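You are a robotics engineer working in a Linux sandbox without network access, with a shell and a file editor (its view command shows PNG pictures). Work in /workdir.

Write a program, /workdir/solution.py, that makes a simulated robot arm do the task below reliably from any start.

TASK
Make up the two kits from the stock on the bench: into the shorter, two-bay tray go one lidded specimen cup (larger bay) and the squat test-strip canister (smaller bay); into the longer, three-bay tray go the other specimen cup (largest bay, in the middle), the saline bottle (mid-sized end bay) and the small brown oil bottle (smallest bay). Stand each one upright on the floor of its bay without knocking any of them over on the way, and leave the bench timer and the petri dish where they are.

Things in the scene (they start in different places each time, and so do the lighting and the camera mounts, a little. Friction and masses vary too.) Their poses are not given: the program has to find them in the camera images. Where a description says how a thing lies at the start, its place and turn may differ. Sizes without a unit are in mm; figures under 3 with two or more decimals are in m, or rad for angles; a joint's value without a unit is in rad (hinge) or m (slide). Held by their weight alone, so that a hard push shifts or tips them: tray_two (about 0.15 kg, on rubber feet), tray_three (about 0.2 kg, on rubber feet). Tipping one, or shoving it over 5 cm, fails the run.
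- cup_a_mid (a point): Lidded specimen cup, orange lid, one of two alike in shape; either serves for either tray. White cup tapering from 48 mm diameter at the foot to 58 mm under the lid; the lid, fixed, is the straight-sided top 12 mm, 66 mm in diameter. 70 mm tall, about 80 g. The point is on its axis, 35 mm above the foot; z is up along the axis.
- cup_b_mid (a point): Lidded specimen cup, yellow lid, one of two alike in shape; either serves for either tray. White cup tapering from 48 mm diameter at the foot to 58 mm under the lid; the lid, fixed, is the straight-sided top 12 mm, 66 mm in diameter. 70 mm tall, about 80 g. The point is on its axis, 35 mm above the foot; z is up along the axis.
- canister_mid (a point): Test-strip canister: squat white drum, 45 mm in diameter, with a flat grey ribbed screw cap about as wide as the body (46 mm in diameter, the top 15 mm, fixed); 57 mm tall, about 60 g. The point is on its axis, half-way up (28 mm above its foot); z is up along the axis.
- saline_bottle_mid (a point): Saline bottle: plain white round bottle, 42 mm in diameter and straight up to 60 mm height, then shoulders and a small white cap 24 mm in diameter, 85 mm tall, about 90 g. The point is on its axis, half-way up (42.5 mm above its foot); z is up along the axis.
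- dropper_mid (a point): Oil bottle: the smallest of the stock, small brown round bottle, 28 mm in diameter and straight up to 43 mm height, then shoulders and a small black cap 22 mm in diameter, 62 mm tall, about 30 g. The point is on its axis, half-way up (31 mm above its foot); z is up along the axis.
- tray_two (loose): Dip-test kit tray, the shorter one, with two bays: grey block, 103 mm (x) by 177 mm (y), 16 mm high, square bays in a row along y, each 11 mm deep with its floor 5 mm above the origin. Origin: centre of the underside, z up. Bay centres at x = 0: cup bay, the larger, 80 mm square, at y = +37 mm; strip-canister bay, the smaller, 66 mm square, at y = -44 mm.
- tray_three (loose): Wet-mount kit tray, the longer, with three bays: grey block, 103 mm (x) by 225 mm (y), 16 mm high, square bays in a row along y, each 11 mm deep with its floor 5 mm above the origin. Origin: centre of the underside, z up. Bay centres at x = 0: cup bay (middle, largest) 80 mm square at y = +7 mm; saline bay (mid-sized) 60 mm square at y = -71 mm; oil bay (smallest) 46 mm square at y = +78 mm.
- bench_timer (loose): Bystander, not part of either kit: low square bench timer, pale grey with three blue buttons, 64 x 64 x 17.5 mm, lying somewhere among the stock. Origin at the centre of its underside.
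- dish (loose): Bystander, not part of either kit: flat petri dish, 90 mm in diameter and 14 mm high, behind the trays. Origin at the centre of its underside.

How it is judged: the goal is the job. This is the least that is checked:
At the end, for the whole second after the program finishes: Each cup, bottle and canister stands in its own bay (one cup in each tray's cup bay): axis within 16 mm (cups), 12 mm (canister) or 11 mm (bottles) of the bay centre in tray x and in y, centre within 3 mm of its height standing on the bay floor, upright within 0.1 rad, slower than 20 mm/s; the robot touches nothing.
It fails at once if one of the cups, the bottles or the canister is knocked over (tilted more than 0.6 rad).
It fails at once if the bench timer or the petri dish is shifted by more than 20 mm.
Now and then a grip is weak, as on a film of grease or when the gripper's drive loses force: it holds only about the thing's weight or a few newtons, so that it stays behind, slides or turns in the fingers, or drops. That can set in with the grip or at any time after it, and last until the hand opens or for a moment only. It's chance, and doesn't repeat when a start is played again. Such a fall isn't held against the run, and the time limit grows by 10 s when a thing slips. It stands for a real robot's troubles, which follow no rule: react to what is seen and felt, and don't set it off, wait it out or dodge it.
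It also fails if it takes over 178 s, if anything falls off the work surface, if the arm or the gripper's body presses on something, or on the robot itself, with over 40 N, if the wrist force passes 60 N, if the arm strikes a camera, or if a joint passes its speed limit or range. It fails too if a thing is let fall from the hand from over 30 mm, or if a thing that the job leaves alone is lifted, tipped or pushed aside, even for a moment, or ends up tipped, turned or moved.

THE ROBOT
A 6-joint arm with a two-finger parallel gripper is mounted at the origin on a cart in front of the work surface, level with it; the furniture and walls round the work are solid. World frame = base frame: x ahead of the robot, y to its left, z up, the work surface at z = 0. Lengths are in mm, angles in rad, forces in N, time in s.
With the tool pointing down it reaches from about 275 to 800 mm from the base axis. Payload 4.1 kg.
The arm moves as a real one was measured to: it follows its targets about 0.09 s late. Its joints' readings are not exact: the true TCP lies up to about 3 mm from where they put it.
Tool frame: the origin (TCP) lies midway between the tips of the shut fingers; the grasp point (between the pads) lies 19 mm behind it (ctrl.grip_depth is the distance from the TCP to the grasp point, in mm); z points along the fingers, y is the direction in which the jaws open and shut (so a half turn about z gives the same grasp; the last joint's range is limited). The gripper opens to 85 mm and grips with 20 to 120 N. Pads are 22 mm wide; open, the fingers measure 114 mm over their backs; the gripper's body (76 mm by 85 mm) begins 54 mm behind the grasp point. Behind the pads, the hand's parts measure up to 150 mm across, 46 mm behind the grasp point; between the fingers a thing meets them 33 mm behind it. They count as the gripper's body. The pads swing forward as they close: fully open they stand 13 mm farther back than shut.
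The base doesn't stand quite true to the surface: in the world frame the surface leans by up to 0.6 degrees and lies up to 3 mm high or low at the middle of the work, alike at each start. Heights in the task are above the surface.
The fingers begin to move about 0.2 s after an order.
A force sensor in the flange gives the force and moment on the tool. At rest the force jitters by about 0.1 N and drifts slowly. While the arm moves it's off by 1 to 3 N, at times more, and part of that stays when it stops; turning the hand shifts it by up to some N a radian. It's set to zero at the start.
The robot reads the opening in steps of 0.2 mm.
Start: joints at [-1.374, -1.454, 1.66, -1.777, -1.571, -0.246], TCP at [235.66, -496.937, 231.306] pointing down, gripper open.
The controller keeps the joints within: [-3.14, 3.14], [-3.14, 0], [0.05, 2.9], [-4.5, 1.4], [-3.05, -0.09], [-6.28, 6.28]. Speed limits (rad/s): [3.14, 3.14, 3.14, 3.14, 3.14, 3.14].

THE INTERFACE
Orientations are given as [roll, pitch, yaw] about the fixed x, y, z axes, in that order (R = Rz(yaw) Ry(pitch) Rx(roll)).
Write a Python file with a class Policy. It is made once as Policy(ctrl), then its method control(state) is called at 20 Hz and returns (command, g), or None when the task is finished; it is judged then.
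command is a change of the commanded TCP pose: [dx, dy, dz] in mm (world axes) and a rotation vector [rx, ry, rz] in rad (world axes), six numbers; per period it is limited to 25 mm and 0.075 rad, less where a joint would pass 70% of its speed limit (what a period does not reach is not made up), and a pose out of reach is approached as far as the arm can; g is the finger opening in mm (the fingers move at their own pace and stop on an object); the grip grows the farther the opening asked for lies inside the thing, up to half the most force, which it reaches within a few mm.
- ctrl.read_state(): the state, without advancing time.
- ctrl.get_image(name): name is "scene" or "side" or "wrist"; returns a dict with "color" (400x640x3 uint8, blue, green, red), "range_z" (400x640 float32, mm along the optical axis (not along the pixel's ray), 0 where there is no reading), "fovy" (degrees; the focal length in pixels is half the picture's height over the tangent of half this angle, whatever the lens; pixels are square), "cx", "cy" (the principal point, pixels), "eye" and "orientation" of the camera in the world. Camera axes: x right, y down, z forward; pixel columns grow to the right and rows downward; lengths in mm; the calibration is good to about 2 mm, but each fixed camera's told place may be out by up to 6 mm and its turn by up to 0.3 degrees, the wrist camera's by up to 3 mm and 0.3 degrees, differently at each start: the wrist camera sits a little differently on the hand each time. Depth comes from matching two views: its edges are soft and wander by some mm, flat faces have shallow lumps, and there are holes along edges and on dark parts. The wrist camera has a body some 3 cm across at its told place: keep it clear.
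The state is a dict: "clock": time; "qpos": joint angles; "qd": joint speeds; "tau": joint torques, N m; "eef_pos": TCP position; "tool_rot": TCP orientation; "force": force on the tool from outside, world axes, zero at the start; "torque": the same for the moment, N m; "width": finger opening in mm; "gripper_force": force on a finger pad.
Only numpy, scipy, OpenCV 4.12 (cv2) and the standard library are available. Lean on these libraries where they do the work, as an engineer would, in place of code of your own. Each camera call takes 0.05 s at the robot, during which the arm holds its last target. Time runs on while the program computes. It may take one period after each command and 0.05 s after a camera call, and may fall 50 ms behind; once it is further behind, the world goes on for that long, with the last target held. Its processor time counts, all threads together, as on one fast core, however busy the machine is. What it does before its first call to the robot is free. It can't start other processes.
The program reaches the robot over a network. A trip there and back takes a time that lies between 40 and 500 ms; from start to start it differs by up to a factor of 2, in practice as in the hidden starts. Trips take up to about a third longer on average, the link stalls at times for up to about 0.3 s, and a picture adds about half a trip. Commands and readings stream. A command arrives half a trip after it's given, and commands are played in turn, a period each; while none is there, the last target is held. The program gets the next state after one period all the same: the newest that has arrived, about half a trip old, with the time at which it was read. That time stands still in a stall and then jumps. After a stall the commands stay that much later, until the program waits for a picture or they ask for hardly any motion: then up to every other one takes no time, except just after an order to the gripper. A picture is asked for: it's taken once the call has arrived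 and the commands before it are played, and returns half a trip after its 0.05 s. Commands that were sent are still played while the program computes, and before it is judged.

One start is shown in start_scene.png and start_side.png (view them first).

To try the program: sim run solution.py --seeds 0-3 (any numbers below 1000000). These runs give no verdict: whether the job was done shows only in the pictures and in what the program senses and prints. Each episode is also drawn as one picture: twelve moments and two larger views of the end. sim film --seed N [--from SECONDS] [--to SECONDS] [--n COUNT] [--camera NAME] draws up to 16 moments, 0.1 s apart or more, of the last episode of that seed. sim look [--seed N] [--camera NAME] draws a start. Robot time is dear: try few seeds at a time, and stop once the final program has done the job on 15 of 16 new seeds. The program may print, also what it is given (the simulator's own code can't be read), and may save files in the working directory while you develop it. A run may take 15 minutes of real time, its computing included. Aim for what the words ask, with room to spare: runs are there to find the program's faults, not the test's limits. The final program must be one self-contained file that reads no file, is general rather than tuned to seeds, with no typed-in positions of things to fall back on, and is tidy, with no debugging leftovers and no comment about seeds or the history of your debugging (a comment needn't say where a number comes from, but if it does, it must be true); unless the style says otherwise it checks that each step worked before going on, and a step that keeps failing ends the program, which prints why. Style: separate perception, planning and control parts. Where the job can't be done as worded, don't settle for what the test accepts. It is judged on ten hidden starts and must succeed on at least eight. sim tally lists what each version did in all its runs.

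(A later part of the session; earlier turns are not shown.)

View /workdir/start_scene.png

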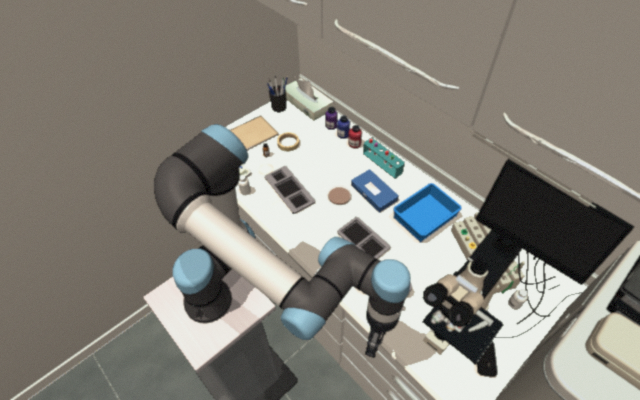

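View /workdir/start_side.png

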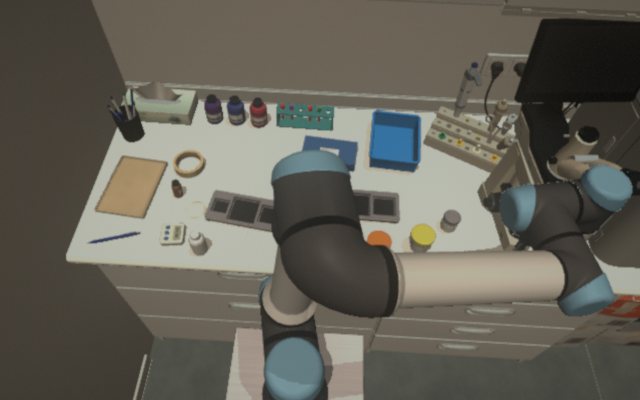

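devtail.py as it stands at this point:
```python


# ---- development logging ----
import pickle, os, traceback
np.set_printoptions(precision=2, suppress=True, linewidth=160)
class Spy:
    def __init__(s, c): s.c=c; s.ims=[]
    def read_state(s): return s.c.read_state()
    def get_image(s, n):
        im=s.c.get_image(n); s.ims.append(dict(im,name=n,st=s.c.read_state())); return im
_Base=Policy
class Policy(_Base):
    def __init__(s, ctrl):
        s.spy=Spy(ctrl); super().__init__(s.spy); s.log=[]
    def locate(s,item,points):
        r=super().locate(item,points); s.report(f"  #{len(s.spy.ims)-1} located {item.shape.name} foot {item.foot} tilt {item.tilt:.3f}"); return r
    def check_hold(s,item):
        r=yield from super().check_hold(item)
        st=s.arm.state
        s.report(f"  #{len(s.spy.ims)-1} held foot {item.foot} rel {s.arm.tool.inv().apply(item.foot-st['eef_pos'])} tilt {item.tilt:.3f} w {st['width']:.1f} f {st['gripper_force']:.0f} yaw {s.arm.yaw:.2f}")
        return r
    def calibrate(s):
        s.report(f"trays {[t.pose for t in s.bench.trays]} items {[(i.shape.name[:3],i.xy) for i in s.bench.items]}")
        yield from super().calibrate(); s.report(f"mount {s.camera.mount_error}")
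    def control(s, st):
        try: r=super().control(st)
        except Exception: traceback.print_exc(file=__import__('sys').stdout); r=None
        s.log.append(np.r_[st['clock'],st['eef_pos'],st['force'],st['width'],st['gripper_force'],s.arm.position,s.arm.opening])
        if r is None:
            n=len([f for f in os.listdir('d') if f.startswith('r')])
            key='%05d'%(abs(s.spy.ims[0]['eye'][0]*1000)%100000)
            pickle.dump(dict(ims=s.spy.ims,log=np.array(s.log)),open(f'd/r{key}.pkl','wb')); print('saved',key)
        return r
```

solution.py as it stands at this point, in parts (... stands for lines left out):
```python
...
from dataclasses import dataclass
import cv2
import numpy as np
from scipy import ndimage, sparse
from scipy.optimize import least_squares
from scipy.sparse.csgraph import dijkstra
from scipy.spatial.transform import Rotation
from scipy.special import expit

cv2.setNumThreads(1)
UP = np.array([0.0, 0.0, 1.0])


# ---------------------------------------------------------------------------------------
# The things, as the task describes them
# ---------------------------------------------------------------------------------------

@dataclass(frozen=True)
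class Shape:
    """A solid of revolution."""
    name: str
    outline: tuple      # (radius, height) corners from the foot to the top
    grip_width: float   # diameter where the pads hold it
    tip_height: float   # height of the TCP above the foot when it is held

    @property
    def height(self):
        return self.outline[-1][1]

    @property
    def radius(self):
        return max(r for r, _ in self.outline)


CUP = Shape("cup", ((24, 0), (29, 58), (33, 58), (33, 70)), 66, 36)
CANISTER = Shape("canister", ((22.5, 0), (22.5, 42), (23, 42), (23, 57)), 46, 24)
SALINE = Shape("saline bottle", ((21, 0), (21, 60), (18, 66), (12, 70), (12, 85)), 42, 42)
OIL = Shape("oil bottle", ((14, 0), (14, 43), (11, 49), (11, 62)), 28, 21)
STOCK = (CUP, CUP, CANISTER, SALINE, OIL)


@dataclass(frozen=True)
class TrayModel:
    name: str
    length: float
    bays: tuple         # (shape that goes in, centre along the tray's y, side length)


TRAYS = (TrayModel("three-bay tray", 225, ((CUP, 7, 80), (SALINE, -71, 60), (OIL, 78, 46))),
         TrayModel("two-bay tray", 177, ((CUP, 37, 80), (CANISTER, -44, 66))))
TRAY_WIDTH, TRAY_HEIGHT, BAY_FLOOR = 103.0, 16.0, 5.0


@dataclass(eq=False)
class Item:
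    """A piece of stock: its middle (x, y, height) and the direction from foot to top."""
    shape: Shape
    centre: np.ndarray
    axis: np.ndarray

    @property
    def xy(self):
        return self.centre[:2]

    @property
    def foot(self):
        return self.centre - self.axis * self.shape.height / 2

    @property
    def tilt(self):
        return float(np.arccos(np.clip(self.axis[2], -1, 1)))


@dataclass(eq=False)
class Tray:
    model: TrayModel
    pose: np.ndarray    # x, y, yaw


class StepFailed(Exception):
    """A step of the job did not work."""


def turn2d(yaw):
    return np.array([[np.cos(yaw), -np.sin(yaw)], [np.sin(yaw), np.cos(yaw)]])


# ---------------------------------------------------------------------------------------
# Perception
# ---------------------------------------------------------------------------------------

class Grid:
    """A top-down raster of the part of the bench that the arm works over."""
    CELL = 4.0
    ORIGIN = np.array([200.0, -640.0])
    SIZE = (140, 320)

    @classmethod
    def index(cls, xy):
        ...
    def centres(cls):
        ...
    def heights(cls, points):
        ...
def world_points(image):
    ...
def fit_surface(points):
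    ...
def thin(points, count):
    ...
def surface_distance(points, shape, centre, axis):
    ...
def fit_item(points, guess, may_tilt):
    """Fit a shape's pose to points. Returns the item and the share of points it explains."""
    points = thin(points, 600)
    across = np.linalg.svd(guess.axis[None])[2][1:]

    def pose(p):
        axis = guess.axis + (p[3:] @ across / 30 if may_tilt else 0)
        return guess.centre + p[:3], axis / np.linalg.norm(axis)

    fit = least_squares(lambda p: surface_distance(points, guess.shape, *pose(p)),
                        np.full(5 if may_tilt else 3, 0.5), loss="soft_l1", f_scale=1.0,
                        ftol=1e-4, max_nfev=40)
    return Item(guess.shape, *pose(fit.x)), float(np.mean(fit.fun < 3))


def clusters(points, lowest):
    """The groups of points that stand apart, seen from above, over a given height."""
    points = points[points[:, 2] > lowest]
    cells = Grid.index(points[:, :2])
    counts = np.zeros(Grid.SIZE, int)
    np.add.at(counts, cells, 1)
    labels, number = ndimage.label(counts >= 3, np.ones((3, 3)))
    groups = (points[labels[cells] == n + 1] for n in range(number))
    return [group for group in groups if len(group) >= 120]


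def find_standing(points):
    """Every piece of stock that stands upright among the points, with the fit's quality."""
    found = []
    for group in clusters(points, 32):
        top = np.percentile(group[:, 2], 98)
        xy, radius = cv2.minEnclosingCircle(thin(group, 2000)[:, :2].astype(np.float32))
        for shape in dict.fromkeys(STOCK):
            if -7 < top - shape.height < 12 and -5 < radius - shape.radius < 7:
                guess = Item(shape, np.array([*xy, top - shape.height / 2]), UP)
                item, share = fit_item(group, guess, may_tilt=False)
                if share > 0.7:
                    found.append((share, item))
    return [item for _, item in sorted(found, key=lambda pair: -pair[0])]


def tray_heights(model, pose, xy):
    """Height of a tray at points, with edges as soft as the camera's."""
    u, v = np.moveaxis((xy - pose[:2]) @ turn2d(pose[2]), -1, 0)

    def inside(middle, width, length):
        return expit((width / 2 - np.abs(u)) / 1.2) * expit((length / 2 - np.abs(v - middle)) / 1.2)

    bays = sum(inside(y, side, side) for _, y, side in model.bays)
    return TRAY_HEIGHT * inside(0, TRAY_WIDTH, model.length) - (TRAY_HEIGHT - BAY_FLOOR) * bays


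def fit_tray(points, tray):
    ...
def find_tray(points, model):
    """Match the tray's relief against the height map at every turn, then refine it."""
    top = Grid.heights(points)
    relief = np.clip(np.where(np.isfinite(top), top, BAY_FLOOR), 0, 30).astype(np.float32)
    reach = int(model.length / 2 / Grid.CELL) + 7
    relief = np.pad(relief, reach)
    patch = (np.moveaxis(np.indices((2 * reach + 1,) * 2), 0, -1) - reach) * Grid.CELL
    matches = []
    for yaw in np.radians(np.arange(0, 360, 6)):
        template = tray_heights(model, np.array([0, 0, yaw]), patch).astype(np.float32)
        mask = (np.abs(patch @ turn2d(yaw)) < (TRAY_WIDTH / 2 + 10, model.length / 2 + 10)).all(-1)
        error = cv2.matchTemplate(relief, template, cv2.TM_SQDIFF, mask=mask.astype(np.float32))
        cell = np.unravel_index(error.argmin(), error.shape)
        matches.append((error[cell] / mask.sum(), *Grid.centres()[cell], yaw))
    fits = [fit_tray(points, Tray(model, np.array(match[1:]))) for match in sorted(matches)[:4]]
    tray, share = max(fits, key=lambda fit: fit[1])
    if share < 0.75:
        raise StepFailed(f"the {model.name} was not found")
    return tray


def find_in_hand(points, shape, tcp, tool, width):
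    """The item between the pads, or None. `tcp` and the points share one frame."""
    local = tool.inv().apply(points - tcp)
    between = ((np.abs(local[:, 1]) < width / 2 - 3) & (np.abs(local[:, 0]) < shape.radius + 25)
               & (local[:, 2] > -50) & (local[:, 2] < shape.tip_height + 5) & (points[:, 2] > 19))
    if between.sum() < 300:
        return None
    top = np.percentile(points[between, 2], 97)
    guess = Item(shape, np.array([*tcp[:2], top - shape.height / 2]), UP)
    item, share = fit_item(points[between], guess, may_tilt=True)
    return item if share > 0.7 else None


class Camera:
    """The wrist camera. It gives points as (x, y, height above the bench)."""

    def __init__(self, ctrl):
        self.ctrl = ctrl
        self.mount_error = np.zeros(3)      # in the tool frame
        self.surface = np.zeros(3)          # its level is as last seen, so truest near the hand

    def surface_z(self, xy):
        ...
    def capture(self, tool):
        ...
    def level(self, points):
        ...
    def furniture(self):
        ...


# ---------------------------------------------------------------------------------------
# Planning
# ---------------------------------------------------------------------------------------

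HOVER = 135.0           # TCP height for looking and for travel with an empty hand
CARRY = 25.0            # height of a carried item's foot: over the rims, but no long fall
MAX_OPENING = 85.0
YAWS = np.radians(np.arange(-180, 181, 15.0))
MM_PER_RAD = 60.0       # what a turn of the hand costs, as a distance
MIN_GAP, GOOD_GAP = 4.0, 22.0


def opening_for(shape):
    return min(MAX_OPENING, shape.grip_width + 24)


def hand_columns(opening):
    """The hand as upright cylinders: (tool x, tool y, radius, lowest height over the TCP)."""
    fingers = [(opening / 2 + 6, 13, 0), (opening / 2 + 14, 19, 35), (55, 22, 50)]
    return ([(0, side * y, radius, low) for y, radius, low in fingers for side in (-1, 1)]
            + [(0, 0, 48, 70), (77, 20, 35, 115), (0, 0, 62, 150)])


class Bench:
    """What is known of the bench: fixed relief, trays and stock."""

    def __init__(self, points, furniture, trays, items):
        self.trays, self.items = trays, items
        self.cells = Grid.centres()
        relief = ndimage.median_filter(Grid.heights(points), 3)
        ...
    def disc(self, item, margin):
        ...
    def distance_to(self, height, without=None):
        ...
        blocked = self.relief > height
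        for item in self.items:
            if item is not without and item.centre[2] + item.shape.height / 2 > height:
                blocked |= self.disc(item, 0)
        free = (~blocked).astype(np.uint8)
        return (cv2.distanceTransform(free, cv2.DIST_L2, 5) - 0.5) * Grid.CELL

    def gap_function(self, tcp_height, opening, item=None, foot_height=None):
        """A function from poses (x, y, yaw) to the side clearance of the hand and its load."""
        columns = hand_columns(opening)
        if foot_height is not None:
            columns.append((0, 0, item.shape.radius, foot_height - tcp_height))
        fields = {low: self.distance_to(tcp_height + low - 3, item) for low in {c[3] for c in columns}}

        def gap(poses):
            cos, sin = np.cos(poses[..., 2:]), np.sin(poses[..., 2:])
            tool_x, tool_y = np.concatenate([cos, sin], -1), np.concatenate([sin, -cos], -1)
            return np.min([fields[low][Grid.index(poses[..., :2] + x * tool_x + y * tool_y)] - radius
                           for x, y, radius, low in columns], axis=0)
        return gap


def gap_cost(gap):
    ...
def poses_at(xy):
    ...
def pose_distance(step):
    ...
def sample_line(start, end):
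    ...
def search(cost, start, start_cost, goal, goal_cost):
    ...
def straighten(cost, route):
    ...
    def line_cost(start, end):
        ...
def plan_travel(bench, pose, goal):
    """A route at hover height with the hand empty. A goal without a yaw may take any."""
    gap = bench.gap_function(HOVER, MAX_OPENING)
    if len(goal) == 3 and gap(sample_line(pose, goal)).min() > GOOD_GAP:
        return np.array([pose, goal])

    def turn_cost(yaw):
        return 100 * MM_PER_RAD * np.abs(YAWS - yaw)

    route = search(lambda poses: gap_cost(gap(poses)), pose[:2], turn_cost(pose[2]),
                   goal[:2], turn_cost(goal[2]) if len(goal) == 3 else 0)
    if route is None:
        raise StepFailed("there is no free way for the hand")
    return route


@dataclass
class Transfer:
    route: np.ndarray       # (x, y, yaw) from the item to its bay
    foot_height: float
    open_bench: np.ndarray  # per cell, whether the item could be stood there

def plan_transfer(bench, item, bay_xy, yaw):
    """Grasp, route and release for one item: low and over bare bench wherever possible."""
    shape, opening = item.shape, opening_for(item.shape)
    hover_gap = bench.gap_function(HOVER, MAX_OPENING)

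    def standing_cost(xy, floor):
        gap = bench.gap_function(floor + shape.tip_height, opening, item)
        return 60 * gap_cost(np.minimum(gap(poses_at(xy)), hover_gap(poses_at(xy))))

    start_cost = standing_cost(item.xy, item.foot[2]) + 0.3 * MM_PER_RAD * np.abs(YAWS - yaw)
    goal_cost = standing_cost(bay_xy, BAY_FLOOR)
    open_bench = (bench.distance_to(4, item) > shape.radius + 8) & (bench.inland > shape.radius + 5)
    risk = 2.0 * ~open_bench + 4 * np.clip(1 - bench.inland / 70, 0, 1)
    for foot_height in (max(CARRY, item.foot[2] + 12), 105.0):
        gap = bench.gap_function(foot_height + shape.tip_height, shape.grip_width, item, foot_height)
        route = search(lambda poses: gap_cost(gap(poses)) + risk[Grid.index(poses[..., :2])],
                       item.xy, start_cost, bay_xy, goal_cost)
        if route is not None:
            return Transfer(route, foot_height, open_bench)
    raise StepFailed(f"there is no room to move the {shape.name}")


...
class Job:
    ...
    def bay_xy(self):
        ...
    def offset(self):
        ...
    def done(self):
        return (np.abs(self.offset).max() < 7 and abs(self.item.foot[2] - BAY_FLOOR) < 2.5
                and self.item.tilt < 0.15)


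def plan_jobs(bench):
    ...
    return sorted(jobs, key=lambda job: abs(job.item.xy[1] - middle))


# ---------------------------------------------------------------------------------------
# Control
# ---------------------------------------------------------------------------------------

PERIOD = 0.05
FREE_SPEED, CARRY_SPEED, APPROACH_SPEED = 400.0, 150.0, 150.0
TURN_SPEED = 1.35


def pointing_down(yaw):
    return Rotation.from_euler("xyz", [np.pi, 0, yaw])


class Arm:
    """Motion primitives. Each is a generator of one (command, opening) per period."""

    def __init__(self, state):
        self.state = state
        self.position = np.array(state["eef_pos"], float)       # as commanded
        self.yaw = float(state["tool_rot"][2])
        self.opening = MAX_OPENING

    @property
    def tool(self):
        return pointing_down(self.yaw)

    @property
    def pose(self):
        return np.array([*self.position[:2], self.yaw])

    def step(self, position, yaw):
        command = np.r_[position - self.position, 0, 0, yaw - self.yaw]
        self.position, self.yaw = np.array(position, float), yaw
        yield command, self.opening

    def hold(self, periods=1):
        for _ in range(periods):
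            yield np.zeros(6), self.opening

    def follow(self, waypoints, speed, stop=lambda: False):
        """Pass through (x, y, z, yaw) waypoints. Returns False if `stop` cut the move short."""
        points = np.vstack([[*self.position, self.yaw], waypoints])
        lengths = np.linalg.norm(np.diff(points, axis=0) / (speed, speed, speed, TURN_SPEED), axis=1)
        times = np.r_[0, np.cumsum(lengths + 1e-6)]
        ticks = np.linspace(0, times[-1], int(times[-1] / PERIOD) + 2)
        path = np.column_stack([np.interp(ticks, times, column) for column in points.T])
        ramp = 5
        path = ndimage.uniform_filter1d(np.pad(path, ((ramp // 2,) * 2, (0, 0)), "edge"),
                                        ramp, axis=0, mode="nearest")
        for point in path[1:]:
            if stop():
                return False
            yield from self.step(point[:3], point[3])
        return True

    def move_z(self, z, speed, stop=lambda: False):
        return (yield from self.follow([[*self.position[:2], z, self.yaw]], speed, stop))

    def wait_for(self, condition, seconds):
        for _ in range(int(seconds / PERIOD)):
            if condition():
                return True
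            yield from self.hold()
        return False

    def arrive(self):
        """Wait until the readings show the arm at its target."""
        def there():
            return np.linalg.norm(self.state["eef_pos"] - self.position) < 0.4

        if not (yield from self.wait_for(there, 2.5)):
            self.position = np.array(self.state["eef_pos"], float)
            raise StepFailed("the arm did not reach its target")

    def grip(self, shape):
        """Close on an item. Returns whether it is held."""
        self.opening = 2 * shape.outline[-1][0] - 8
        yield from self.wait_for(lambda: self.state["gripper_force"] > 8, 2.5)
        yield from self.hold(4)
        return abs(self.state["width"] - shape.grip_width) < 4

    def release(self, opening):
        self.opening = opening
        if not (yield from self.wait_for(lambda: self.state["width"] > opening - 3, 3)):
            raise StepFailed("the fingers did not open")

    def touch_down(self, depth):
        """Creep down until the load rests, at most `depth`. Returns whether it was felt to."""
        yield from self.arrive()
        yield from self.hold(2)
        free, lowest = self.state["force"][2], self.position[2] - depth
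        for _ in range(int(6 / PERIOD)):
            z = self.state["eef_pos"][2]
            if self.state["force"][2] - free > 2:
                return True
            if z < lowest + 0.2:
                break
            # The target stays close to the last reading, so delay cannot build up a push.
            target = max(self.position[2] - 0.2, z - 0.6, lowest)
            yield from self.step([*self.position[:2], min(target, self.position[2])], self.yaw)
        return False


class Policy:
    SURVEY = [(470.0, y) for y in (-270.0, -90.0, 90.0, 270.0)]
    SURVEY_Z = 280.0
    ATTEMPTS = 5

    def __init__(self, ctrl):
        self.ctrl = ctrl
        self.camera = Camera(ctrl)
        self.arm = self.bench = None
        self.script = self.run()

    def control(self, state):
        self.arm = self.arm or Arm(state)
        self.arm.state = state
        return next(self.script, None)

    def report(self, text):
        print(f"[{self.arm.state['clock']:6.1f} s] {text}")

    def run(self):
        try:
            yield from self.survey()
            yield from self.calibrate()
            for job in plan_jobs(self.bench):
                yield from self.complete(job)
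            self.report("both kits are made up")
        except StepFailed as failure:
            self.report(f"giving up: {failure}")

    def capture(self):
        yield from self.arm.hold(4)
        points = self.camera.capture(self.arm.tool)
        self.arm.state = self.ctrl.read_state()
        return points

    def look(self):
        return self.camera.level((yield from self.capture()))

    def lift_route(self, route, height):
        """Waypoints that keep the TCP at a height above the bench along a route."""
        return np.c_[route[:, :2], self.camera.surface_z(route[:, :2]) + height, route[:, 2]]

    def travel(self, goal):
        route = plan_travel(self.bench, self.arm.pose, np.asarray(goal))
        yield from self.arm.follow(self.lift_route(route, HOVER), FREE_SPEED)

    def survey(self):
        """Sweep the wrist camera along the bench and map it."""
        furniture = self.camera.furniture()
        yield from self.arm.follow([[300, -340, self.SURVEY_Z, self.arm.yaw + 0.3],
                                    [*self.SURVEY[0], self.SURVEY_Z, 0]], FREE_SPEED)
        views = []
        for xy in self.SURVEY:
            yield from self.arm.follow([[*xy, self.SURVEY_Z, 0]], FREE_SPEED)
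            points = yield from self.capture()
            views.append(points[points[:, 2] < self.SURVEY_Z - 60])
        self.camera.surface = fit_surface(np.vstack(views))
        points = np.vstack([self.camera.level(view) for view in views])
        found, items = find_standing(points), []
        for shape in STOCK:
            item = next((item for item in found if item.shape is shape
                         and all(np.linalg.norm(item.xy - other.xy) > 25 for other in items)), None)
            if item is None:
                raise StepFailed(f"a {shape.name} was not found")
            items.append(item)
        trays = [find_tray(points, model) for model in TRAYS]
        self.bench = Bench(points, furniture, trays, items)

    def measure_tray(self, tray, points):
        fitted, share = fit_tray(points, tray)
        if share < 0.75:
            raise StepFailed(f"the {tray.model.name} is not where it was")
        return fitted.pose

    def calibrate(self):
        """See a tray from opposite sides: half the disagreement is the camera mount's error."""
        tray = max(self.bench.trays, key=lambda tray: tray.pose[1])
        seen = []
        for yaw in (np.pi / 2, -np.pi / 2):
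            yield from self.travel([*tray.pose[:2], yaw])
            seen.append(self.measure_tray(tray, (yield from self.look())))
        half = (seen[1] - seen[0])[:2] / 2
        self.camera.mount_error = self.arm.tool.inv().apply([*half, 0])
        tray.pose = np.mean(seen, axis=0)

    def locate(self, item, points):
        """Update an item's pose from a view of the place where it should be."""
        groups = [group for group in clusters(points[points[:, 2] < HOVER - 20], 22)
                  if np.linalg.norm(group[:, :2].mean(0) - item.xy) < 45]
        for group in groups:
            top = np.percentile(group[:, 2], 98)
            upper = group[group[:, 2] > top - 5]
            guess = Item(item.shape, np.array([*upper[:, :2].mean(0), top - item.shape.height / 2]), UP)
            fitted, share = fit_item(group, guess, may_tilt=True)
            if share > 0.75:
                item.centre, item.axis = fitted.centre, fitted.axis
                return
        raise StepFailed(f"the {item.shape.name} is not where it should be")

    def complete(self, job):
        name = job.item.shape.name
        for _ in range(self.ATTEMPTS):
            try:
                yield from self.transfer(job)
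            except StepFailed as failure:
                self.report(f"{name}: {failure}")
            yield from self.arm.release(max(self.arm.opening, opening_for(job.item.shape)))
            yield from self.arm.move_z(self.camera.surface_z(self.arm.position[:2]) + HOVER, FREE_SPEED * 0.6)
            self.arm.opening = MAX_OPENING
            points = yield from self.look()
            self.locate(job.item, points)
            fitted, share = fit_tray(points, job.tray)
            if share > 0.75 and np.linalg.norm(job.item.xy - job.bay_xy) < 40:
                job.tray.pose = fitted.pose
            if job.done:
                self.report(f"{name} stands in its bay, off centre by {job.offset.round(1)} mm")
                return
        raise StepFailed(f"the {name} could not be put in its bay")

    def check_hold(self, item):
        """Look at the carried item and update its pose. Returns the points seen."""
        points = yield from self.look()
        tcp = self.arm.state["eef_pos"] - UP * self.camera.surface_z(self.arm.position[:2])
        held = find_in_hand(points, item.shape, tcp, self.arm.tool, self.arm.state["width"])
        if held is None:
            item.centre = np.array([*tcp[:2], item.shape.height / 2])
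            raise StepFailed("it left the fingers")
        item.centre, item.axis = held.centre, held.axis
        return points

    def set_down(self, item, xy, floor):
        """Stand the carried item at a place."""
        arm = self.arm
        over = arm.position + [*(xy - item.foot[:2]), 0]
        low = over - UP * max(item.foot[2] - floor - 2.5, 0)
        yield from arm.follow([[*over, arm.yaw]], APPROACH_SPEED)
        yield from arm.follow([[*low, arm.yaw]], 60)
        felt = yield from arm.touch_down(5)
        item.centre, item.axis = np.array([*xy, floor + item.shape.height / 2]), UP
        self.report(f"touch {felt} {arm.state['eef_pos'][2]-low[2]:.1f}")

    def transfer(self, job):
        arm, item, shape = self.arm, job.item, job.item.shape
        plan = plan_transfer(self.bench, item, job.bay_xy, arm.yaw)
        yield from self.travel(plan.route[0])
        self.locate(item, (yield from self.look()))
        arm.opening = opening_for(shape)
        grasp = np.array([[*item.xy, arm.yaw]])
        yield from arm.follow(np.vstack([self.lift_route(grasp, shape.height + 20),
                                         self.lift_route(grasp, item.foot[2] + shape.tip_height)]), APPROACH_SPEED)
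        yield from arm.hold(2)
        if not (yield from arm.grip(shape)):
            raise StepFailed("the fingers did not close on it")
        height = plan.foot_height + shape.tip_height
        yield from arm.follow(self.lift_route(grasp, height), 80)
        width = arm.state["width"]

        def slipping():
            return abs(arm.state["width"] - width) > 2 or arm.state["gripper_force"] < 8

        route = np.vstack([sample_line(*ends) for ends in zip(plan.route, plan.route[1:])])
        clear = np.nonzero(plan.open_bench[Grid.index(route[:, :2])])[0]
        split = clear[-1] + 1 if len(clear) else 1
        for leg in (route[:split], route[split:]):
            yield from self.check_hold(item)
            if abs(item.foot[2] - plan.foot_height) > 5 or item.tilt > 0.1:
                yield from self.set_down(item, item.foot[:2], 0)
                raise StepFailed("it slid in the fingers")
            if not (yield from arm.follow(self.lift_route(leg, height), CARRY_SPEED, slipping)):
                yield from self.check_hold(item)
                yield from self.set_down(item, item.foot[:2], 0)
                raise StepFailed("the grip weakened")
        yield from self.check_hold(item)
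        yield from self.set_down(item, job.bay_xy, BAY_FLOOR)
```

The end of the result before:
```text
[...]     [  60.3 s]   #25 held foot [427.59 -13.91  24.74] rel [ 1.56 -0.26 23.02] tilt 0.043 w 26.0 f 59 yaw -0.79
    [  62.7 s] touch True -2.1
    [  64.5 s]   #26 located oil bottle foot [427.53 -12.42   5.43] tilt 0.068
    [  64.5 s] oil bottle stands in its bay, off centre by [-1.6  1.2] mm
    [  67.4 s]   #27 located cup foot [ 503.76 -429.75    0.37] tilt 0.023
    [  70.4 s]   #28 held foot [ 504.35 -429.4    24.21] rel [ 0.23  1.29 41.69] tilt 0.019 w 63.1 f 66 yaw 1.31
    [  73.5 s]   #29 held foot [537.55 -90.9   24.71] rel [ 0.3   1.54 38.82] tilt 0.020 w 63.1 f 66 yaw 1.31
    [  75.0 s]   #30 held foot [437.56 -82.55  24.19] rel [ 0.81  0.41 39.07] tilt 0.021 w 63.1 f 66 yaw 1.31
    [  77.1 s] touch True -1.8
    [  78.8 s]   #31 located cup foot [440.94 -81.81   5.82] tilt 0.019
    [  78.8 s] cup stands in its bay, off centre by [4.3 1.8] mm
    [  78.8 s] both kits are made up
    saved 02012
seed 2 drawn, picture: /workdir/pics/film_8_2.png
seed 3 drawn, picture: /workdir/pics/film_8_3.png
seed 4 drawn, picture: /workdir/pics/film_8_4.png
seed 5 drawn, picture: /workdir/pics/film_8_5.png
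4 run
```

```bash
cd /workdir; python3 - <<'E'
s=open('solution.py').read()
def rep(a,b):
    global s
    assert s.count(a)==1,a
    s=s.replace(a,b)
def between(a,b,new):
    global s
    i=s.index(a); j=s.index(b,i) if b else len(s)
    s=s[:i]+new+s[j:]

# ---- shapes
rep('''    tip_height: float   # height of the TCP above the foot when it is held
''','''    grip_height: float  # middle of the part that the pads hold, above the foot
    tip_height: float   # height of the TCP above the foot when it is held from straight above
''')
rep("66, 36)","66, 63, 36)");rep("46, 24)","46, 36, 24)");rep("42, 42)","42, 48, 42)");rep("28, 21)","28, 31, 21)")
rep('''        return float(np.arccos(np.clip(self.axis[2], -1, 1)))
''','''        return float(np.arccos(np.clip(self.axis[2], -1, 1)))

    @property
    def lowest(self):
        """Height of its lowest point."""
        return min(self.foot[2] + height * self.axis[2] - radius * np.sin(self.tilt)
                   for radius, height in self.shape.outline)
''')
rep('''UP = np.array([0.0, 0.0, 1.0])
''','''UP = np.array([0.0, 0.0, 1.0])
UPRIGHT = 0.13          # a smaller measured tilt is noise: nothing can rest leaning so little
''')

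# ---- perception
rep('''"""Fit a shape's pose to points. Returns the item and the share of points it explains."""''',
    '''"""Fit a shape's pose to points. Returns the item and the points' mean distance from it."""''')
rep("float(np.mean(fit.fun < 3))\n","float(np.mean(np.minimum(fit.fun, 6)))\n")
rep('''def clusters(points, lowest):''','''def fit_any_pose(points, shape):
    """The shape's pose, standing, leaning or lying, that explains the points, or None."""
    top = np.percentile(points[:, 2], 98)
    upper = points[points[:, 2] > top - 5, :2].mean(0)
    standing = Item(shape, np.array([*upper, top - shape.height / 2]), UP)
    item, misfit = fit_item(points, standing, may_tilt=True)
    if misfit > GOOD_FIT / 2 or item.tilt > UPRIGHT:
        middle = np.array([*points[:, :2].mean(0), top - shape.radius])
        guesses = [Item(shape, middle, np.array([np.cos(a), np.sin(a), 0])) for a in np.arange(6) * np.pi / 3]
        item, misfit = min([(item, misfit)] + [fit_item(points, guess, True) for guess in guesses],
                           key=lambda fit: fit[1])
    if item.tilt < UPRIGHT:
        item, misfit = fit_item(points, Item(shape, item.centre, UP), may_tilt=False)
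    return item if misfit < GOOD_FIT else None


def clusters(points, lowest):''')
rep('''                item, share = fit_item(group, guess, may_tilt=False)
                if share > 0.7:
                    found.append((share, item))
    return [item for _, item in sorted(found, key=lambda pair: -pair[0])]''','''                item, misfit = fit_item(group, guess, may_tilt=False)
                if misfit < 1.5 * GOOD_FIT:
                    found.append((misfit, item))
    return [item for _, item in sorted(found, key=lambda pair: pair[0])]''')
rep('"""Every piece of stock that stands upright among the points, with the fit\'s quality."""','"""Every piece of stock that stands upright among the points, best fit first."""')
rep('''class Grid:''','''GOOD_FIT = 1.8          # mean distance of depth points from a shape that they lie on


class Grid:''')
between("def find_in_hand","class Camera",'''def find_in_hand(points, shape, tcp, tool, width):
    """The item between the pads, or None. `tcp` and the points share one frame."""
    local = tool.inv().apply(points - tcp)
    between = ((np.abs(local[:, 1]) < width / 2 - 3) & (np.abs(local[:, 0]) < shape.radius + 15)
               & (local[:, 2] > -52) & (local[:, 2] < shape.tip_height + 15)
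               & (points[:, 2] > TRAY_HEIGHT + 4))
    item = fit_any_pose(points[between], shape) if between.sum() > 300 else None
    if item is not None:
        # The pads centre it and square it, which is surer than the picture.
        jaws = tool.apply([0, 1, 0])
        item.centre -= jaws * ((item.centre - tcp) @ jaws)
        item.axis = item.axis - jaws * (item.axis @ jaws)
        item.axis /= np.linalg.norm(item.axis)
    return item


''')

# ---- planning
rep('''CARRY = 25.0            # height of a carried item's foot: over the rims, but no long fall
''','')
between("def hand_columns","class Bench",'''def carry_height(shape):
    """Height of a carried item's foot: should it slide out, it lands just clear of the fingers."""
    return shape.height - shape.tip_height + 8


def hand_columns(opening, pitch):
    """The hand as upright cylinders: (ahead, aside, radius, lowest height over the TCP)."""
    fingers = [(opening / 2 + 6, 13, 0), (opening / 2 + 14, 19, 35), (55, 22, 50)]
    parts = [(0, side * y, radius, back) for y, radius, back in fingers for side in (-1, 1)]
    parts += [(0, 0, 48, 70), (77, 20, 35, 115), (0, 0, 62, 150)]      # body, camera, flange
    if pitch:
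        parts += [(0, 0, 62, 220), (0, 0, 80, 300)]                    # wrist
    cos, sin = np.cos(pitch), np.sin(pitch)
    return [(x * cos + back * sin, y, radius, back * cos - x * sin - radius * abs(sin))
            for x, y, radius, back in parts]


''')
rep('''    def gap_function(self, tcp_height, opening, item=None, foot_height=None):
        """A function from poses (x, y, yaw) to the side clearance of the hand and its load."""
        columns = hand_columns(opening)
''','''    def open_bench(self, item):
        """Per cell, whether an item can be stood there."""
        radius = item.shape.radius
        return (self.distance_to(4, item) > radius + 8) & (self.inland > radius + 5)

    def unexplained(self, points, item):
        """The points that belong neither to the fixed relief nor to the other items."""
        known = ndimage.maximum_filter(self.relief, 3) + 4
        for other in self.items:
            if other is not item:
                known[self.disc(other, 6)] = np.inf
        return points[points[:, 2] > known[Grid.index(points[:, :2])]]

    def gap_function(self, tcp_height, opening, item=None, foot_height=None, pitch=0.0):
        """A function from poses (x, y, yaw) to the side clearance of the hand and its load."""
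        columns = hand_columns(opening, pitch)
''')
rep("self.distance_to(tcp_height + low - 3, item) for low in {c[3] for c in columns}}","self.distance_to(max(tcp_height + low - 3, 6), item)\n                  for low in {column[3] for column in columns}}")
rep('''    open_bench: np.ndarray  # per cell, whether the item could be stood there
''','')
rep('''    open_bench = (bench.distance_to(4, item) > shape.radius + 8) & (bench.inland > shape.radius + 5)
    risk = 2.0 * ~open_bench +''','''    risk = 2.0 * ~bench.open_bench(item) +''')
rep("(max(CARRY, item.foot[2] + 12), 105.0)","(carry_height(shape), 105.0)")
rep("Transfer(route, foot_height, open_bench)","Transfer(route, foot_height)")
rep('''@dataclass(eq=False)
class Job:''','''@dataclass
class Righting:
    grasp: np.ndarray       # (x, y, height, yaw, pitch) of the hand on the leaning item
    stand: np.ndarray       # (x, y, yaw) of the hand where it stands the item up


def plan_righting(bench, item):
    """Take a leaning or lying item with the hand pitched by half its tilt, to pitch it as far back."""
    shape, opening = item.shape, opening_for(item.shape)
    heading = np.arctan2(item.axis[1], item.axis[0])
    back = (item.axis + UP) / np.linalg.norm(item.axis + UP)
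    tcp = item.foot + item.axis * shape.grip_height - 16 * back
    tcp[2] = max(tcp[2], 12)
    places = bench.cells[bench.open_bench(item) & (bench.inland > 70)][::5]
    stands = np.c_[np.repeat(places, len(YAWS), axis=0), np.tile(YAWS, len(places))]

    def within_reach(poses, pitch):
        ahead = np.stack([np.cos(poses[..., 2]), np.sin(poses[..., 2])], -1)
        wrist = np.linalg.norm(poses[..., :2] + 300 * np.sin(pitch) * ahead, axis=-1)
        return (wrist > 260) & (wrist < 760)

    options = []
    for yaw, pitch in ((heading, item.tilt / 2), (heading - np.copysign(np.pi, heading), -item.tilt / 2)):
        pose = np.array([*tcp[:2], yaw])
        grasp_gap = bench.gap_function(tcp[2], opening, item, pitch=pitch)(pose)
        stand_gap = bench.gap_function(shape.tip_height, opening, item, pitch=-pitch)(stands)
        cost = 60 * (gap_cost(grasp_gap) + gap_cost(stand_gap - 10)) + pose_distance(stands - pose)
        cost[~(within_reach(pose, pitch) & within_reach(stands, -pitch))] = np.inf
        options.append((cost.min(), Righting(np.array([*tcp, yaw, pitch]), stands[cost.argmin()])))
    cost, righting = min(options, key=lambda option: option[0])
    if not np.isfinite(cost):
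        raise StepFailed("there is no room to stand it up")
    return righting


@dataclass(eq=False)
class Job:''')
rep("self.item.tilt < 0.15","self.item.tilt < UPRIGHT")

# ---- control
between("PERIOD = 0.05",None,'''PERIOD = 0.05
FREE_SPEED, CARRY_SPEED, APPROACH_SPEED, LOWERING_SPEED = 350.0, 120.0, 130.0, 60.0
TURN_SPEED = 1.3


def tool_rotation(yaw, pitch):
    """Fingers down, jaws across the heading `yaw`, the hand leaning towards it by `pitch`."""
    return Rotation.from_euler("xyz", [np.pi, pitch, yaw])


class Arm:
    """Motion primitives. Each is a generator of one (command, opening) per period."""

    def __init__(self, state):
        self.state = state
        self.target = np.array([*state["eef_pos"], state["tool_rot"][2], 0.0])  # x, y, z, yaw, pitch
        self.opening = MAX_OPENING

    @property
    def position(self):
        return self.target[:3]

    @property
    def pose(self):
        return self.target[[0, 1, 3]]

    @property
    def tool(self):
        return tool_rotation(*self.target[3:])

    def step(self, target):
        turn = tool_rotation(*target[3:]) * self.tool.inv()
        command = np.r_[target[:3] - self.position, turn.as_rotvec()]
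        self.target = np.array(target, float)
        yield command, self.opening

    def hold(self, periods=1):
        for _ in range(periods):
            yield np.zeros(6), self.opening

    def follow(self, waypoints, speed, stop=lambda: False):
        """Pass through (x, y, z, yaw, pitch) waypoints. Returns False if `stop` cut it short."""
        points = np.vstack([self.target, waypoints])
        durations = np.linalg.norm(np.diff(points, axis=0) / ([speed] * 3 + [TURN_SPEED] * 2), axis=1)
        times = np.r_[0, np.cumsum(durations + 1e-6)]
        ticks = np.linspace(0, times[-1], int(times[-1] / PERIOD) + 2)
        path = np.column_stack([np.interp(ticks, times, column) for column in points.T])
        # A moving average gives the ramps at both ends and rounds the corners.
        path = ndimage.uniform_filter1d(np.pad(path, ((2, 2), (0, 0)), "edge"), 5, axis=0, mode="nearest")
        for point in path[1:]:
            if stop():
                return False
            yield from self.step(point)
        return True

    def shift(self, offset, speed):
        yield from self.follow(self.target + [*offset, 0, 0], speed)

    def wait_for(self, condition, seconds):
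        for _ in range(int(seconds / PERIOD)):
            if condition():
                return True
            yield from self.hold()
        return False

    def arrive(self):
        """Wait until the readings show the arm at its target."""
        def there():
            return np.linalg.norm(self.state["eef_pos"] - self.position) < 0.5

        if not (yield from self.wait_for(there, 2.5)):
            self.target[:3] = self.state["eef_pos"]
            raise StepFailed("the arm did not reach its target")

    def grip(self, shape):
        """Close on an item, far enough to keep hold of its cap should it slide."""
        yield from self.arrive()
        self.opening = 2 * shape.outline[-1][0] - 8
        yield from self.wait_for(lambda: self.state["gripper_force"] > 8, 2)
        yield from self.hold(4)
        if not -7 < self.state["width"] - shape.grip_width < 3:
            raise StepFailed("the fingers did not close on it")

    def release(self, opening):
        self.opening = opening
        if not (yield from self.wait_for(lambda: self.state["width"] > opening - 3, 3)):
            raise StepFailed("the fingers did not open")

    def grip_watch(self):
        """A test of whether the grip has changed from what it is now."""
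        width, force = self.state["width"], self.state["gripper_force"]
        return lambda: abs(self.state["width"] - width) > 2 or self.state["gripper_force"] < force / 2 - 2

    def touch_down(self, depth):
        """Creep down until the load is felt to rest, but no farther than `depth`."""
        yield from self.arrive()
        yield from self.hold(2)
        free, lowest = self.state["force"][2], self.position[2] - depth
        for _ in range(int(6 / PERIOD)):
            z = self.state["eef_pos"][2]
            if self.state["force"][2] - free > 2 or z < lowest + 0.2:
                return
            # The target stays close to the last reading, so delay cannot build up a push.
            drop = np.clip(self.position[2] - max(z - 0.6, lowest), 0, 0.2)
            yield from self.step(self.target - [0, 0, drop, 0, 0])


class Policy:
    """The job, as a script of checked steps that runs one period per call."""
    SURVEY = [(470.0, y, 280.0, 0.0, 0.0) for y in (-270.0, -90.0, 90.0, 270.0)]
    ATTEMPTS = 6

    def __init__(self, ctrl):
        self.ctrl = ctrl
        self.camera = Camera(ctrl)
        self.arm = self.bench = None
        self.script = self.run()

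    def control(self, state):
        self.arm = self.arm or Arm(state)
        self.arm.state = state
        return next(self.script, None)

    def report(self, text):
        print(f"[{self.arm.state['clock']:6.1f} s] {text}")

    def run(self):
        try:
            yield from self.survey()
            yield from self.calibrate()
            jobs = plan_jobs(self.bench)
            for job in jobs:
                yield from self.complete(job)
            for job in jobs:
                yield from self.inspect(job)
                yield from self.complete(job)
            self.report("both kits are made up")
        except StepFailed as failure:
            self.report(f"giving up: {failure}")

    # ----- moving and looking -----

    def at_height(self, route, height, pitch=0.0):
        """Waypoints that keep the TCP at a height above the bench along (x, y, yaw) poses."""
        route = np.atleast_2d(route)
        z = self.camera.surface_z(route[:, :2]) + height
        return np.c_[route[:, :2], z, route[:, 2], np.full(len(route), pitch)]

    def travel(self, goal):
        route = plan_travel(self.bench, self.arm.pose, np.asarray(goal))
        yield from self.arm.follow(self.at_height(route, HOVER), FREE_SPEED)

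    def withdraw(self, shape):
        """Let go, rise straight up and level the hand."""
        arm = self.arm
        yield from arm.release(max(arm.opening, opening_for(shape)))
        yield from arm.follow(np.vstack([self.at_height(arm.pose, HOVER, arm.target[4]),
                                         self.at_height(arm.pose, HOVER)]), 1.5 * APPROACH_SPEED)
        arm.opening = MAX_OPENING

    def capture(self):
        yield from self.arm.hold(4)
        points = self.camera.capture(self.arm.tool)
        self.arm.state = self.ctrl.read_state()
        return points

    def look(self):
        return self.camera.level((yield from self.capture()))

    def survey(self):
        """Sweep the wrist camera along the bench and map it."""
        furniture = self.camera.furniture()
        # Swing about the base first, so as to come over the bench well inside its end.
        start = self.arm.target
        yield from self.arm.follow([[*turn2d(0.3) @ start[:2] * 0.83, self.SURVEY[0][2], start[3] + 0.3, 0],
                                    self.SURVEY[0]], FREE_SPEED)
        views = []
        for viewpoint in self.SURVEY:
            yield from self.arm.follow(viewpoint, FREE_SPEED)
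            points = yield from self.capture()
            views.append(points[points[:, 2] < viewpoint[2] - 60])
        self.camera.surface = fit_surface(np.vstack(views))
        points = np.vstack([self.camera.level(view) for view in views])
        trays = [find_tray(points, model) for model in TRAYS]
        self.bench = Bench(points, furniture, trays, find_stock(points))

    def calibrate(self):
        """See a tray from opposite sides: half the disagreement is the camera mount's error."""
        tray = max(self.bench.trays, key=lambda tray: tray.pose[1])
        seen = []
        for yaw in (np.pi / 2, -np.pi / 2):
            yield from self.travel([*tray.pose[:2], yaw])
            fitted, share = fit_tray((yield from self.look()), tray)
            if share < GOOD_SHARE:
                raise StepFailed(f"the {tray.model.name} is not where the survey saw it")
            seen.append(fitted.pose)
        self.camera.mount_error = self.arm.tool.inv().apply([*(seen[1] - seen[0])[:2] / 2, 0])
        tray.pose = np.mean(seen, axis=0)

    def locate(self, item):
        """Update an item's pose, looking where it should be and then round about."""
        expected = item.xy.copy()
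        for offset in ((0, 0), (0, 110), (0, -110), (90, 0), (-70, 0)):
            if np.linalg.norm(expected + offset - self.arm.position[:2]) > 15:
                try:
                    yield from self.travel(expected + offset)
                except StepFailed:
                    continue
            points = yield from self.look()
            strange = self.bench.unexplained(points[points[:, 2] < HOVER - 20], item)
            groups = clusters(strange, TRAY_HEIGHT + 3)
            for group in sorted(groups, key=lambda g: np.linalg.norm(g[:, :2].mean(0) - expected))[:2]:
                found = fit_any_pose(group, item.shape)
                if found is not None and -4 < found.lowest < TRAY_HEIGHT + 6:
                    item.centre, item.axis = found.centre, found.axis
                    return points
        raise StepFailed(f"the {item.shape.name} is lost")

    def inspect(self, job):
        """Measure an item from above, and its tray too if the item is there."""
        for _ in range(2):
            points = yield from self.locate(job.item)
            if np.linalg.norm(job.item.xy - self.arm.position[:2]) < 20:
                break
        if np.linalg.norm(job.item.xy - job.bay_xy) < 40:
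            fitted, share = fit_tray(points, job.tray)
            if share > GOOD_SHARE:
                job.tray.pose = fitted.pose

    # ----- handling -----

    def complete(self, job):
        """Get an item into its bay, starting afresh from wherever a failed try left it."""
        item, name = job.item, job.item.shape.name
        for _ in range(self.ATTEMPTS):
            if job.done:
                self.report(f"{name} stands in its bay, off centre by {job.offset.round(1)} mm")
                return
            try:
                yield from self.transfer(job) if item.tilt < UPRIGHT else self.stand_up(item)
            except StepFailed as failure:
                self.report(f"{name}: {failure}")
            yield from self.withdraw(item.shape)
            yield from self.inspect(job)
        if not job.done:
            raise StepFailed(f"the {name} could not be put in its bay")

    def check_hold(self, item):
        """Look at the carried item and update its pose."""
        points = yield from self.look()
        state = self.arm.state
        tcp = state["eef_pos"] - UP * self.camera.surface_z(state["eef_pos"][:2])
        if state["width"] < self.arm.opening + 1.5:
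            raise StepFailed("it slipped out of the fingers")
        held = find_in_hand(points, item.shape, tcp, self.arm.tool, state["width"])
        if held is not None:
            item.centre, item.axis = held.centre, held.axis
        else:
            # Felt but not recognised: it has moved with the hand.
            item.centre = np.array([*tcp[:2], tcp[2] - item.shape.tip_height + item.shape.height / 2])
            item.axis = UP

    def set_down(self, item, xy, floor):
        """Stand the carried item at a place, straightening it first if it has turned in the pads."""
        arm = self.arm
        if item.tilt > UPRIGHT and item.lowest > floor + 3:
            ahead = np.array([np.cos(arm.pose[2]), np.sin(arm.pose[2]), 0])
            pitch = np.clip(arm.target[4] - np.arctan2(item.axis @ ahead, item.axis[2]), -0.9, 0.9)
            yield from arm.follow([*arm.position + 15 * UP, arm.pose[2], pitch], LOWERING_SPEED)
            yield from self.check_hold(item)
        if item.lowest > floor + 1.5:
            yield from arm.shift([*(xy - item.xy), 0], LOWERING_SPEED)
            yield from arm.follow(arm.target - [0, 0, max(item.lowest - floor - 2.5, 0), 0, 0],
                                  LOWERING_SPEED, arm.grip_watch())
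            yield from arm.touch_down(5)
            item.centre, item.axis = np.array([*xy, floor + item.shape.height / 2]), UP

    def transfer(self, job):
        """Pick a standing item and carry it to its bay."""
        arm, item, shape = self.arm, job.item, job.item.shape
        plan = plan_transfer(self.bench, item, job.bay_xy, arm.pose[2])
        yield from self.travel(plan.route[0])
        yield from self.locate(item)
        if item.tilt > UPRIGHT or np.linalg.norm(item.xy - plan.route[0, :2]) > 12:
            raise StepFailed("it has moved")
        grasp = [*item.xy, arm.pose[2]]
        arm.opening = opening_for(shape)
        yield from arm.follow(np.vstack([self.at_height(grasp, item.foot[2] + shape.height + 20),
                                         self.at_height(grasp, item.foot[2] + shape.tip_height)]),
                              APPROACH_SPEED)
        yield from arm.grip(shape)
        yield from arm.follow(self.at_height(grasp, plan.foot_height + shape.tip_height), LOWERING_SPEED)
        yield from self.carry(item, plan)
        yield from self.set_down(item, job.bay_xy, BAY_FLOOR)

    def carry(self, item, plan):
        """Follow the route, checking the hold at both ends, before the tray and on any alarm.

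        A poor hold is given up where there is bare bench to stand the item on.
        """
        arm = self.arm
        route = np.vstack([sample_line(*ends) for ends in zip(plan.route, plan.route[1:])])
        bare = self.bench.open_bench(item)[Grid.index(route[:, :2])]
        stops = [*np.nonzero(bare)[0][-1:], len(route) - 1]
        height, here, sound = plan.foot_height + item.shape.tip_height, 0, True

        def alarm():
            if changed():
                item.centre[:2] = arm.state["eef_pos"][:2]      # where to look, should it be gone
                return True
            return False

        while True:
            yield from self.check_hold(item)
            sag = plan.foot_height - item.lowest
            sound = sound and sag < 5 and item.tilt < UPRIGHT and arm.state["gripper_force"] > 15
            if here == len(route) - 1:
                return
            if not sound and (bare[here] or here == 0):
                floor = 0 if bare[here] else plan.floor
                yield from self.set_down(item, item.xy, floor)
                raise StepFailed("the hold was poor, so it was set down")
            if sag > 5:
                height += sag
                yield from arm.shift(sag * UP, LOWERING_SPEED)
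            leg = route[here:min(stop for stop in stops if stop > here) + 1]
            changed = arm.grip_watch()
            sound &= yield from arm.follow(self.at_height(leg, height), CARRY_SPEED, alarm)
            item.centre[:2] = item.xy if changed() else arm.position[:2]
            here += len(leg) - 1 - pose_distance(leg[::-1] - arm.pose).argmin()

    def stand_up(self, item):
        """Stand an item that a slip has left leaning or lying on a free patch of bench."""
        arm, shape = self.arm, item.shape
        plan = plan_righting(self.bench, item)
        grasp, height, pitch = plan.grasp[[0, 1, 3]], plan.grasp[2], plan.grasp[4]
        yield from self.travel(grasp)
        arm.opening = opening_for(shape)
        yield from arm.follow(np.vstack([self.at_height(grasp, HOVER, pitch),
                                         self.at_height(grasp, height, pitch)]), APPROACH_SPEED)
        yield from arm.grip(shape)
        clear = HOVER + 25
        yield from arm.follow(np.vstack([self.at_height(grasp, clear, pitch),
                                         self.at_height(grasp, clear),
                                         self.at_height(plan.stand, clear),
                                         self.at_height(plan.stand, clear, -pitch),
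                                         self.at_height(plan.stand, shape.grip_height + 15, -pitch)]),
                              CARRY_SPEED)
        item.centre[:2] = plan.stand[:2]
        yield from self.check_hold(item)
        yield from self.set_down(item, item.xy, 0)
''')
rep('''    foot_height: float
''','''    foot_height: float      # while it is carried
    floor: float            # the height of what it stands on now
''')
rep("Transfer(route, foot_height)","Transfer(route, foot_height, item.foot[2])")
between("def find_standing","def tray_heights",'''def find_stock(points):
    """The five pieces of stock, which stand upright, told apart by height and girth."""
    candidates = []
    for group in clusters(points, 32):
        top = np.percentile(group[:, 2], 98)
        xy, radius = cv2.minEnclosingCircle(thin(group, 2000)[:, :2].astype(np.float32))
        fits = [fit_item(group, Item(shape, np.array([*xy, top - shape.height / 2]), UP), False)
                for shape in dict.fromkeys(STOCK)
                if abs(top - shape.height) < 10 and -5 < radius - shape.radius < 10]
        if fits:
            candidates.append(min(fits, key=lambda fit: fit[1]))
    spare = [item for item, misfit in sorted(candidates, key=lambda fit: fit[1]) if misfit < 1.5 * GOOD_FIT]
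    stock = []
    for shape in STOCK:
        item = next((item for item in spare if item.shape is shape and item not in stock), None)
        if item is None:
            raise StepFailed(f"a {shape.name} was not found")
        stock.append(item)
    return stock


''')
rep('''that they lie on
''','''that they lie on
GOOD_SHARE = 0.75       # share of the depth points round a tray that its model must explain
''')
rep("    if share < 0.75:","    if share < GOOD_SHARE:")
open('solution.py','w').write(s)

t=open('devtail.py').read()
t=t.replace('''    def locate(s,item,points):
        r=super().locate(item,points);''','''    def locate(s,item):
        r=yield from super().locate(item);''')
t=t.replace("rel {s.arm.tool.inv().apply(item.foot-st['eef_pos'])}","relx {s.arm.tool.inv().apply(item.foot-st['eef_pos'])[0]:.1f}")
open('devtail.py','w').write(t)
E
cat > faults.py <<'E'
_Dev=Policy
class Policy(_Dev):
    """loosens the fingers once per item while it is being carried"""
    def __init__(s,c):
        super().__init__(c); s.seen={}; s.k=None
    def carry(s,item,plan):
        n=s.seen[id(item)]=s.seen.get(id(item),0)+1
        s.k=None
        if n<=len(FAULTS): s.k=0; s.item=item; s.f=FAULTS[n-1]; s.p0=plan.route[0,:2]; s.p1=plan.route[-1,:2]
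        try: yield from super().carry(item,plan)
        finally: s.k=None
    def control(s,st):
        r=super().control(st)
        if r is not None and s.k is not None:
            where,dist,periods,extra=s.f
            d=np.linalg.norm(s.arm.position[:2]-(s.p0 if where=='start' else s.p1))
            if s.k or (d>dist if where=='start' else d<dist):
                if s.k==0: s.report(f'FAULT {s.f}')
                s.k+=1
                if s.k<=periods: r=(r[0],s.item.shape.grip_width+extra)
        return r
E
cat > t3.py <<'E'
from solution import *
import solution,pickle,glob
of=solution.fit_item
M=[]
def fi(p,g,may_tilt):
    r=of(p,g,may_tilt);M.append(r[1]);return r
solution.fit_item=fi
for f in glob.glob('d/r*.pkl'):
    d=pickle.load(open(f,'rb'));c=Camera(None)
    V=[world_points(im) for im in d['ims'][1:5]];V=[v[v[:,2]<220] for v in V]
    c.surface=fit_surface(np.vstack(V));P=np.vstack([c.level(v) for v in V]);M.clear()
    find_stock(P);print(f,np.round(M,2))
    for im in d['ims'][7:]:
        st=im['st']
        if st['gripper_force']>5:
            sh=min(STOCK,key=lambda s:abs(s.grip_width-2.5-st['width']));M.clear()
            P=c.level(world_points(im));tcp=st['eef_pos']-UP*c.surface_z(st['eef_pos'][:2])
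            it=find_in_hand(P,sh,tcp,Rotation.from_euler('xyz',st['tool_rot']),st['width'])
            print('  ',sh.name[:3],np.round(M[0],2),len(M),None if it is None else round(it.lowest,1),end=';')
    print()
E
python3 t3.py
```

```text
d/r92738.pkl [0.88 0.89 0.94 0.84 0.79]
   sal 0.45 2 24.1;   sal 0.51 2 24.8;   sal 0.47 2 24.9;   oil 0.47 2 24.7;   oil 0.46 2 24.7;   oil 0.47 2 24.6;   cup 0.46 2 24.4;   cup 0.44 2 24.6;   cup 0.49 2 24.8;   cup 0.48 2 24.5;   cup 0.47 2 23.7;   cup 0.5 2 23.4;   can 0.48 2 24.8;   can 0.52 2 22.4;   can 0.48 2 22.2;
d/r13550.pkl [0.77 0.77 0.79 0.87 0.79]
   can 0.49 2 24.3;   can 0.52 2 24.0;   can 0.52 2 24.1;   cup 0.47 2 24.1;   cup 0.43 2 23.7;   cup 0.48 2 23.9;   oil 0.46 2 24.6;   oil 0.44 2 24.8;   oil 0.46 2 24.5;   sal 0.47 2 24.4;   sal 0.48 2 24.3;   sal 0.47 2 24.3;   cup 0.54 2 24.0;   cup 0.52 2 23.7;   cup 0.52 2 23.8;
d/r97447.pkl [0.86 0.76 0.91 0.67 0.73]
   sal 0.46 2 24.4;   sal 0.49 2 23.5;   sal 0.46 2 23.9;   cup 0.46 2 24.1;   cup 0.48 2 24.5;   cup 0.48 2 23.8;   oil 0.49 2 24.8;   oil 0.52 2 24.3;   oil 0.49 2 24.3;   can 0.51 2 24.6;   can 0.52 2 24.2;   can 0.52 2 24.2;   cup 0.51 2 24.1;   cup 0.54 2 24.3;   cup 0.5 2 23.7;
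d/r02012.pkl [0.85 0.92 0.89 0.81 0.74]
   can 0.51 2 24.7;   can 0.5 2 24.5;   can 0.49 2 24.5;   cup 0.45 2 24.2;   cup 0.46 2 24.2;   cup 0.45 2 24.2;   sal 0.46 2 24.5;   sal 0.48 2 24.5;   sal 0.47 2 24.2;   oil 0.48 2 24.7;   oil 0.47 2 25.2;   oil 0.48 2 24.7;   cup 0.47 2 24.2;   cup 0.47 2 24.6;   cup 0.46 2 24.2;
d/r03980.pkl [0.83 0.91 0.77 0.8  0.84]
   sal 0.45 2 24.5;   sal 0.46 2 24.2;   sal 0.47 2 24.1;   cup 0.5 2 24.2;   cup 0.5 2 24.3;   cup 0.54 2 24.8;   can 0.48 2 24.6;   can 0.53 2 24.8;   can 0.52 2 24.8;   oil 0.51 2 24.7;   oil 0.48 2 25.9;   oil 0.46 2 24.8;   cup 0.48 2 24.2;   cup 0.46 2 24.0;   cup 0.5 2 24.3;
```

```bash
cd /workdir; (cat solution.py devtail.py; echo "FAULTS=[('start',40,8,1.0)]"; cat faults.py) > devf.py; sim run devf.py --seeds 6-7 | grep -v "#.*held"
```

```text
seed 6: ran (19.77 s, 1.89 s of it while the program computed)
  peaks (forces smoothed over 0.04 s; joint_speed as a share of its limit): {'wrist_N': 11.92, 'joint_speed': 0.46}
  printed:
    [   6.3 s] trays [array([545.57, -95.88,   6.24]), array([440.83, 129.17,  -0.03])] items [('cup', array([ 541.7 , -345.34])), ('cup', array([370.4 , 268.24])), ('can', array([455.1 , 402.72])), ('sal', array([ 401.7 , -236.09])), ('oil', array([ 361.  , -390.93]))]
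    [  13.6 s] mount [-0.81  1.06  0.  ]
    [  15.0 s]   #7 located cup foot [372.96 271.83   0.41] tilt 0.000
    Traceback (most recent call last):
      File "/workdir/devf.py", line 979, in control
        try: r=super().control(st)
               ~~~~~~~~~~~~~~~^^^^
      File "/workdir/devf.py", line 724, in control
        return next(self.script, None)
      File "/workdir/devf.py", line 735, in run
        yield from self.complete(job)
      File "/workdir/devf.py", line 842, in complete
        yield from self.transfer(job) if item.tilt < UPRIGHT else self.stand_up(item)
      File "/workdir/devf.py", line 895, in transfer
        yield from self.carry(item, plan)
      File "/workdir/devf.py", line 997, in carry
        try: yield from super().carry(item,plan)
             ^^^^^^^^^^^^^^^^^^^^^^^^^^^^^^^^^^^
      File "/workdir/devf.py", line 916, in carry
        yield from self.check_hold(item)
      File "/workdir/devf.py", line 973, in check_hold
    AttributeError: 'Arm' object has no attribute 'yaw'
    saved 91093
seed 7: ran (20.21 s, 2.09 s of it while the program computed)
  peaks (forces smoothed over 0.04 s; joint_speed as a share of its limit): {'wrist_N': 10.81, 'joint_speed': 0.45}
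  printed:
    [   6.0 s] trays [array([485.42, 133.7 ,  -0.03]), array([ 511.07, -180.07,    0.12])] items [('cup', array([435.39, 305.29])), ('cup', array([ 382.72, -267.73])), ('can', array([ 442.13, -367.25])), ('sal', array([541.78, 411.06])), ('oil', array([ 570.38, -432.36]))]
    [  13.2 s] mount [-0.63 -0.31 -0.  ]
    [  15.2 s]   #7 located cup foot [ 383.34 -269.18    0.05] tilt 0.000
    Traceback (most recent call last):
      File "/workdir/devf.py", line 979, in control
        try: r=super().control(st)
               ~~~~~~~~~~~~~~~^^^^
      File "/workdir/devf.py", line 724, in control
        return next(self.script, None)
      File "/workdir/devf.py", line 735, in run
        yield from self.complete(job)
      File "/workdir/devf.py", line 842, in complete
        yield from self.transfer(job) if item.tilt < UPRIGHT else self.stand_up(item)
      File "/workdir/devf.py", line 895, in transfer
        yield from self.carry(item, plan)
      File "/workdir/devf.py", line 997, in carry
        try: yield from super().carry(item,plan)
             ^^^^^^^^^^^^^^^^^^^^^^^^^^^^^^^^^^^
      File "/workdir/devf.py", line 916, in carry
        yield from self.check_hold(item)
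      File "/workdir/devf.py", line 973, in check_hold
    AttributeError: 'Arm' object has no attribute 'yaw'
    saved 22861
seed 6 drawn, picture: /workdir/pics/film_10_6.png
seed 7 drawn, picture: /workdir/pics/film_10_7.png
2 run
```

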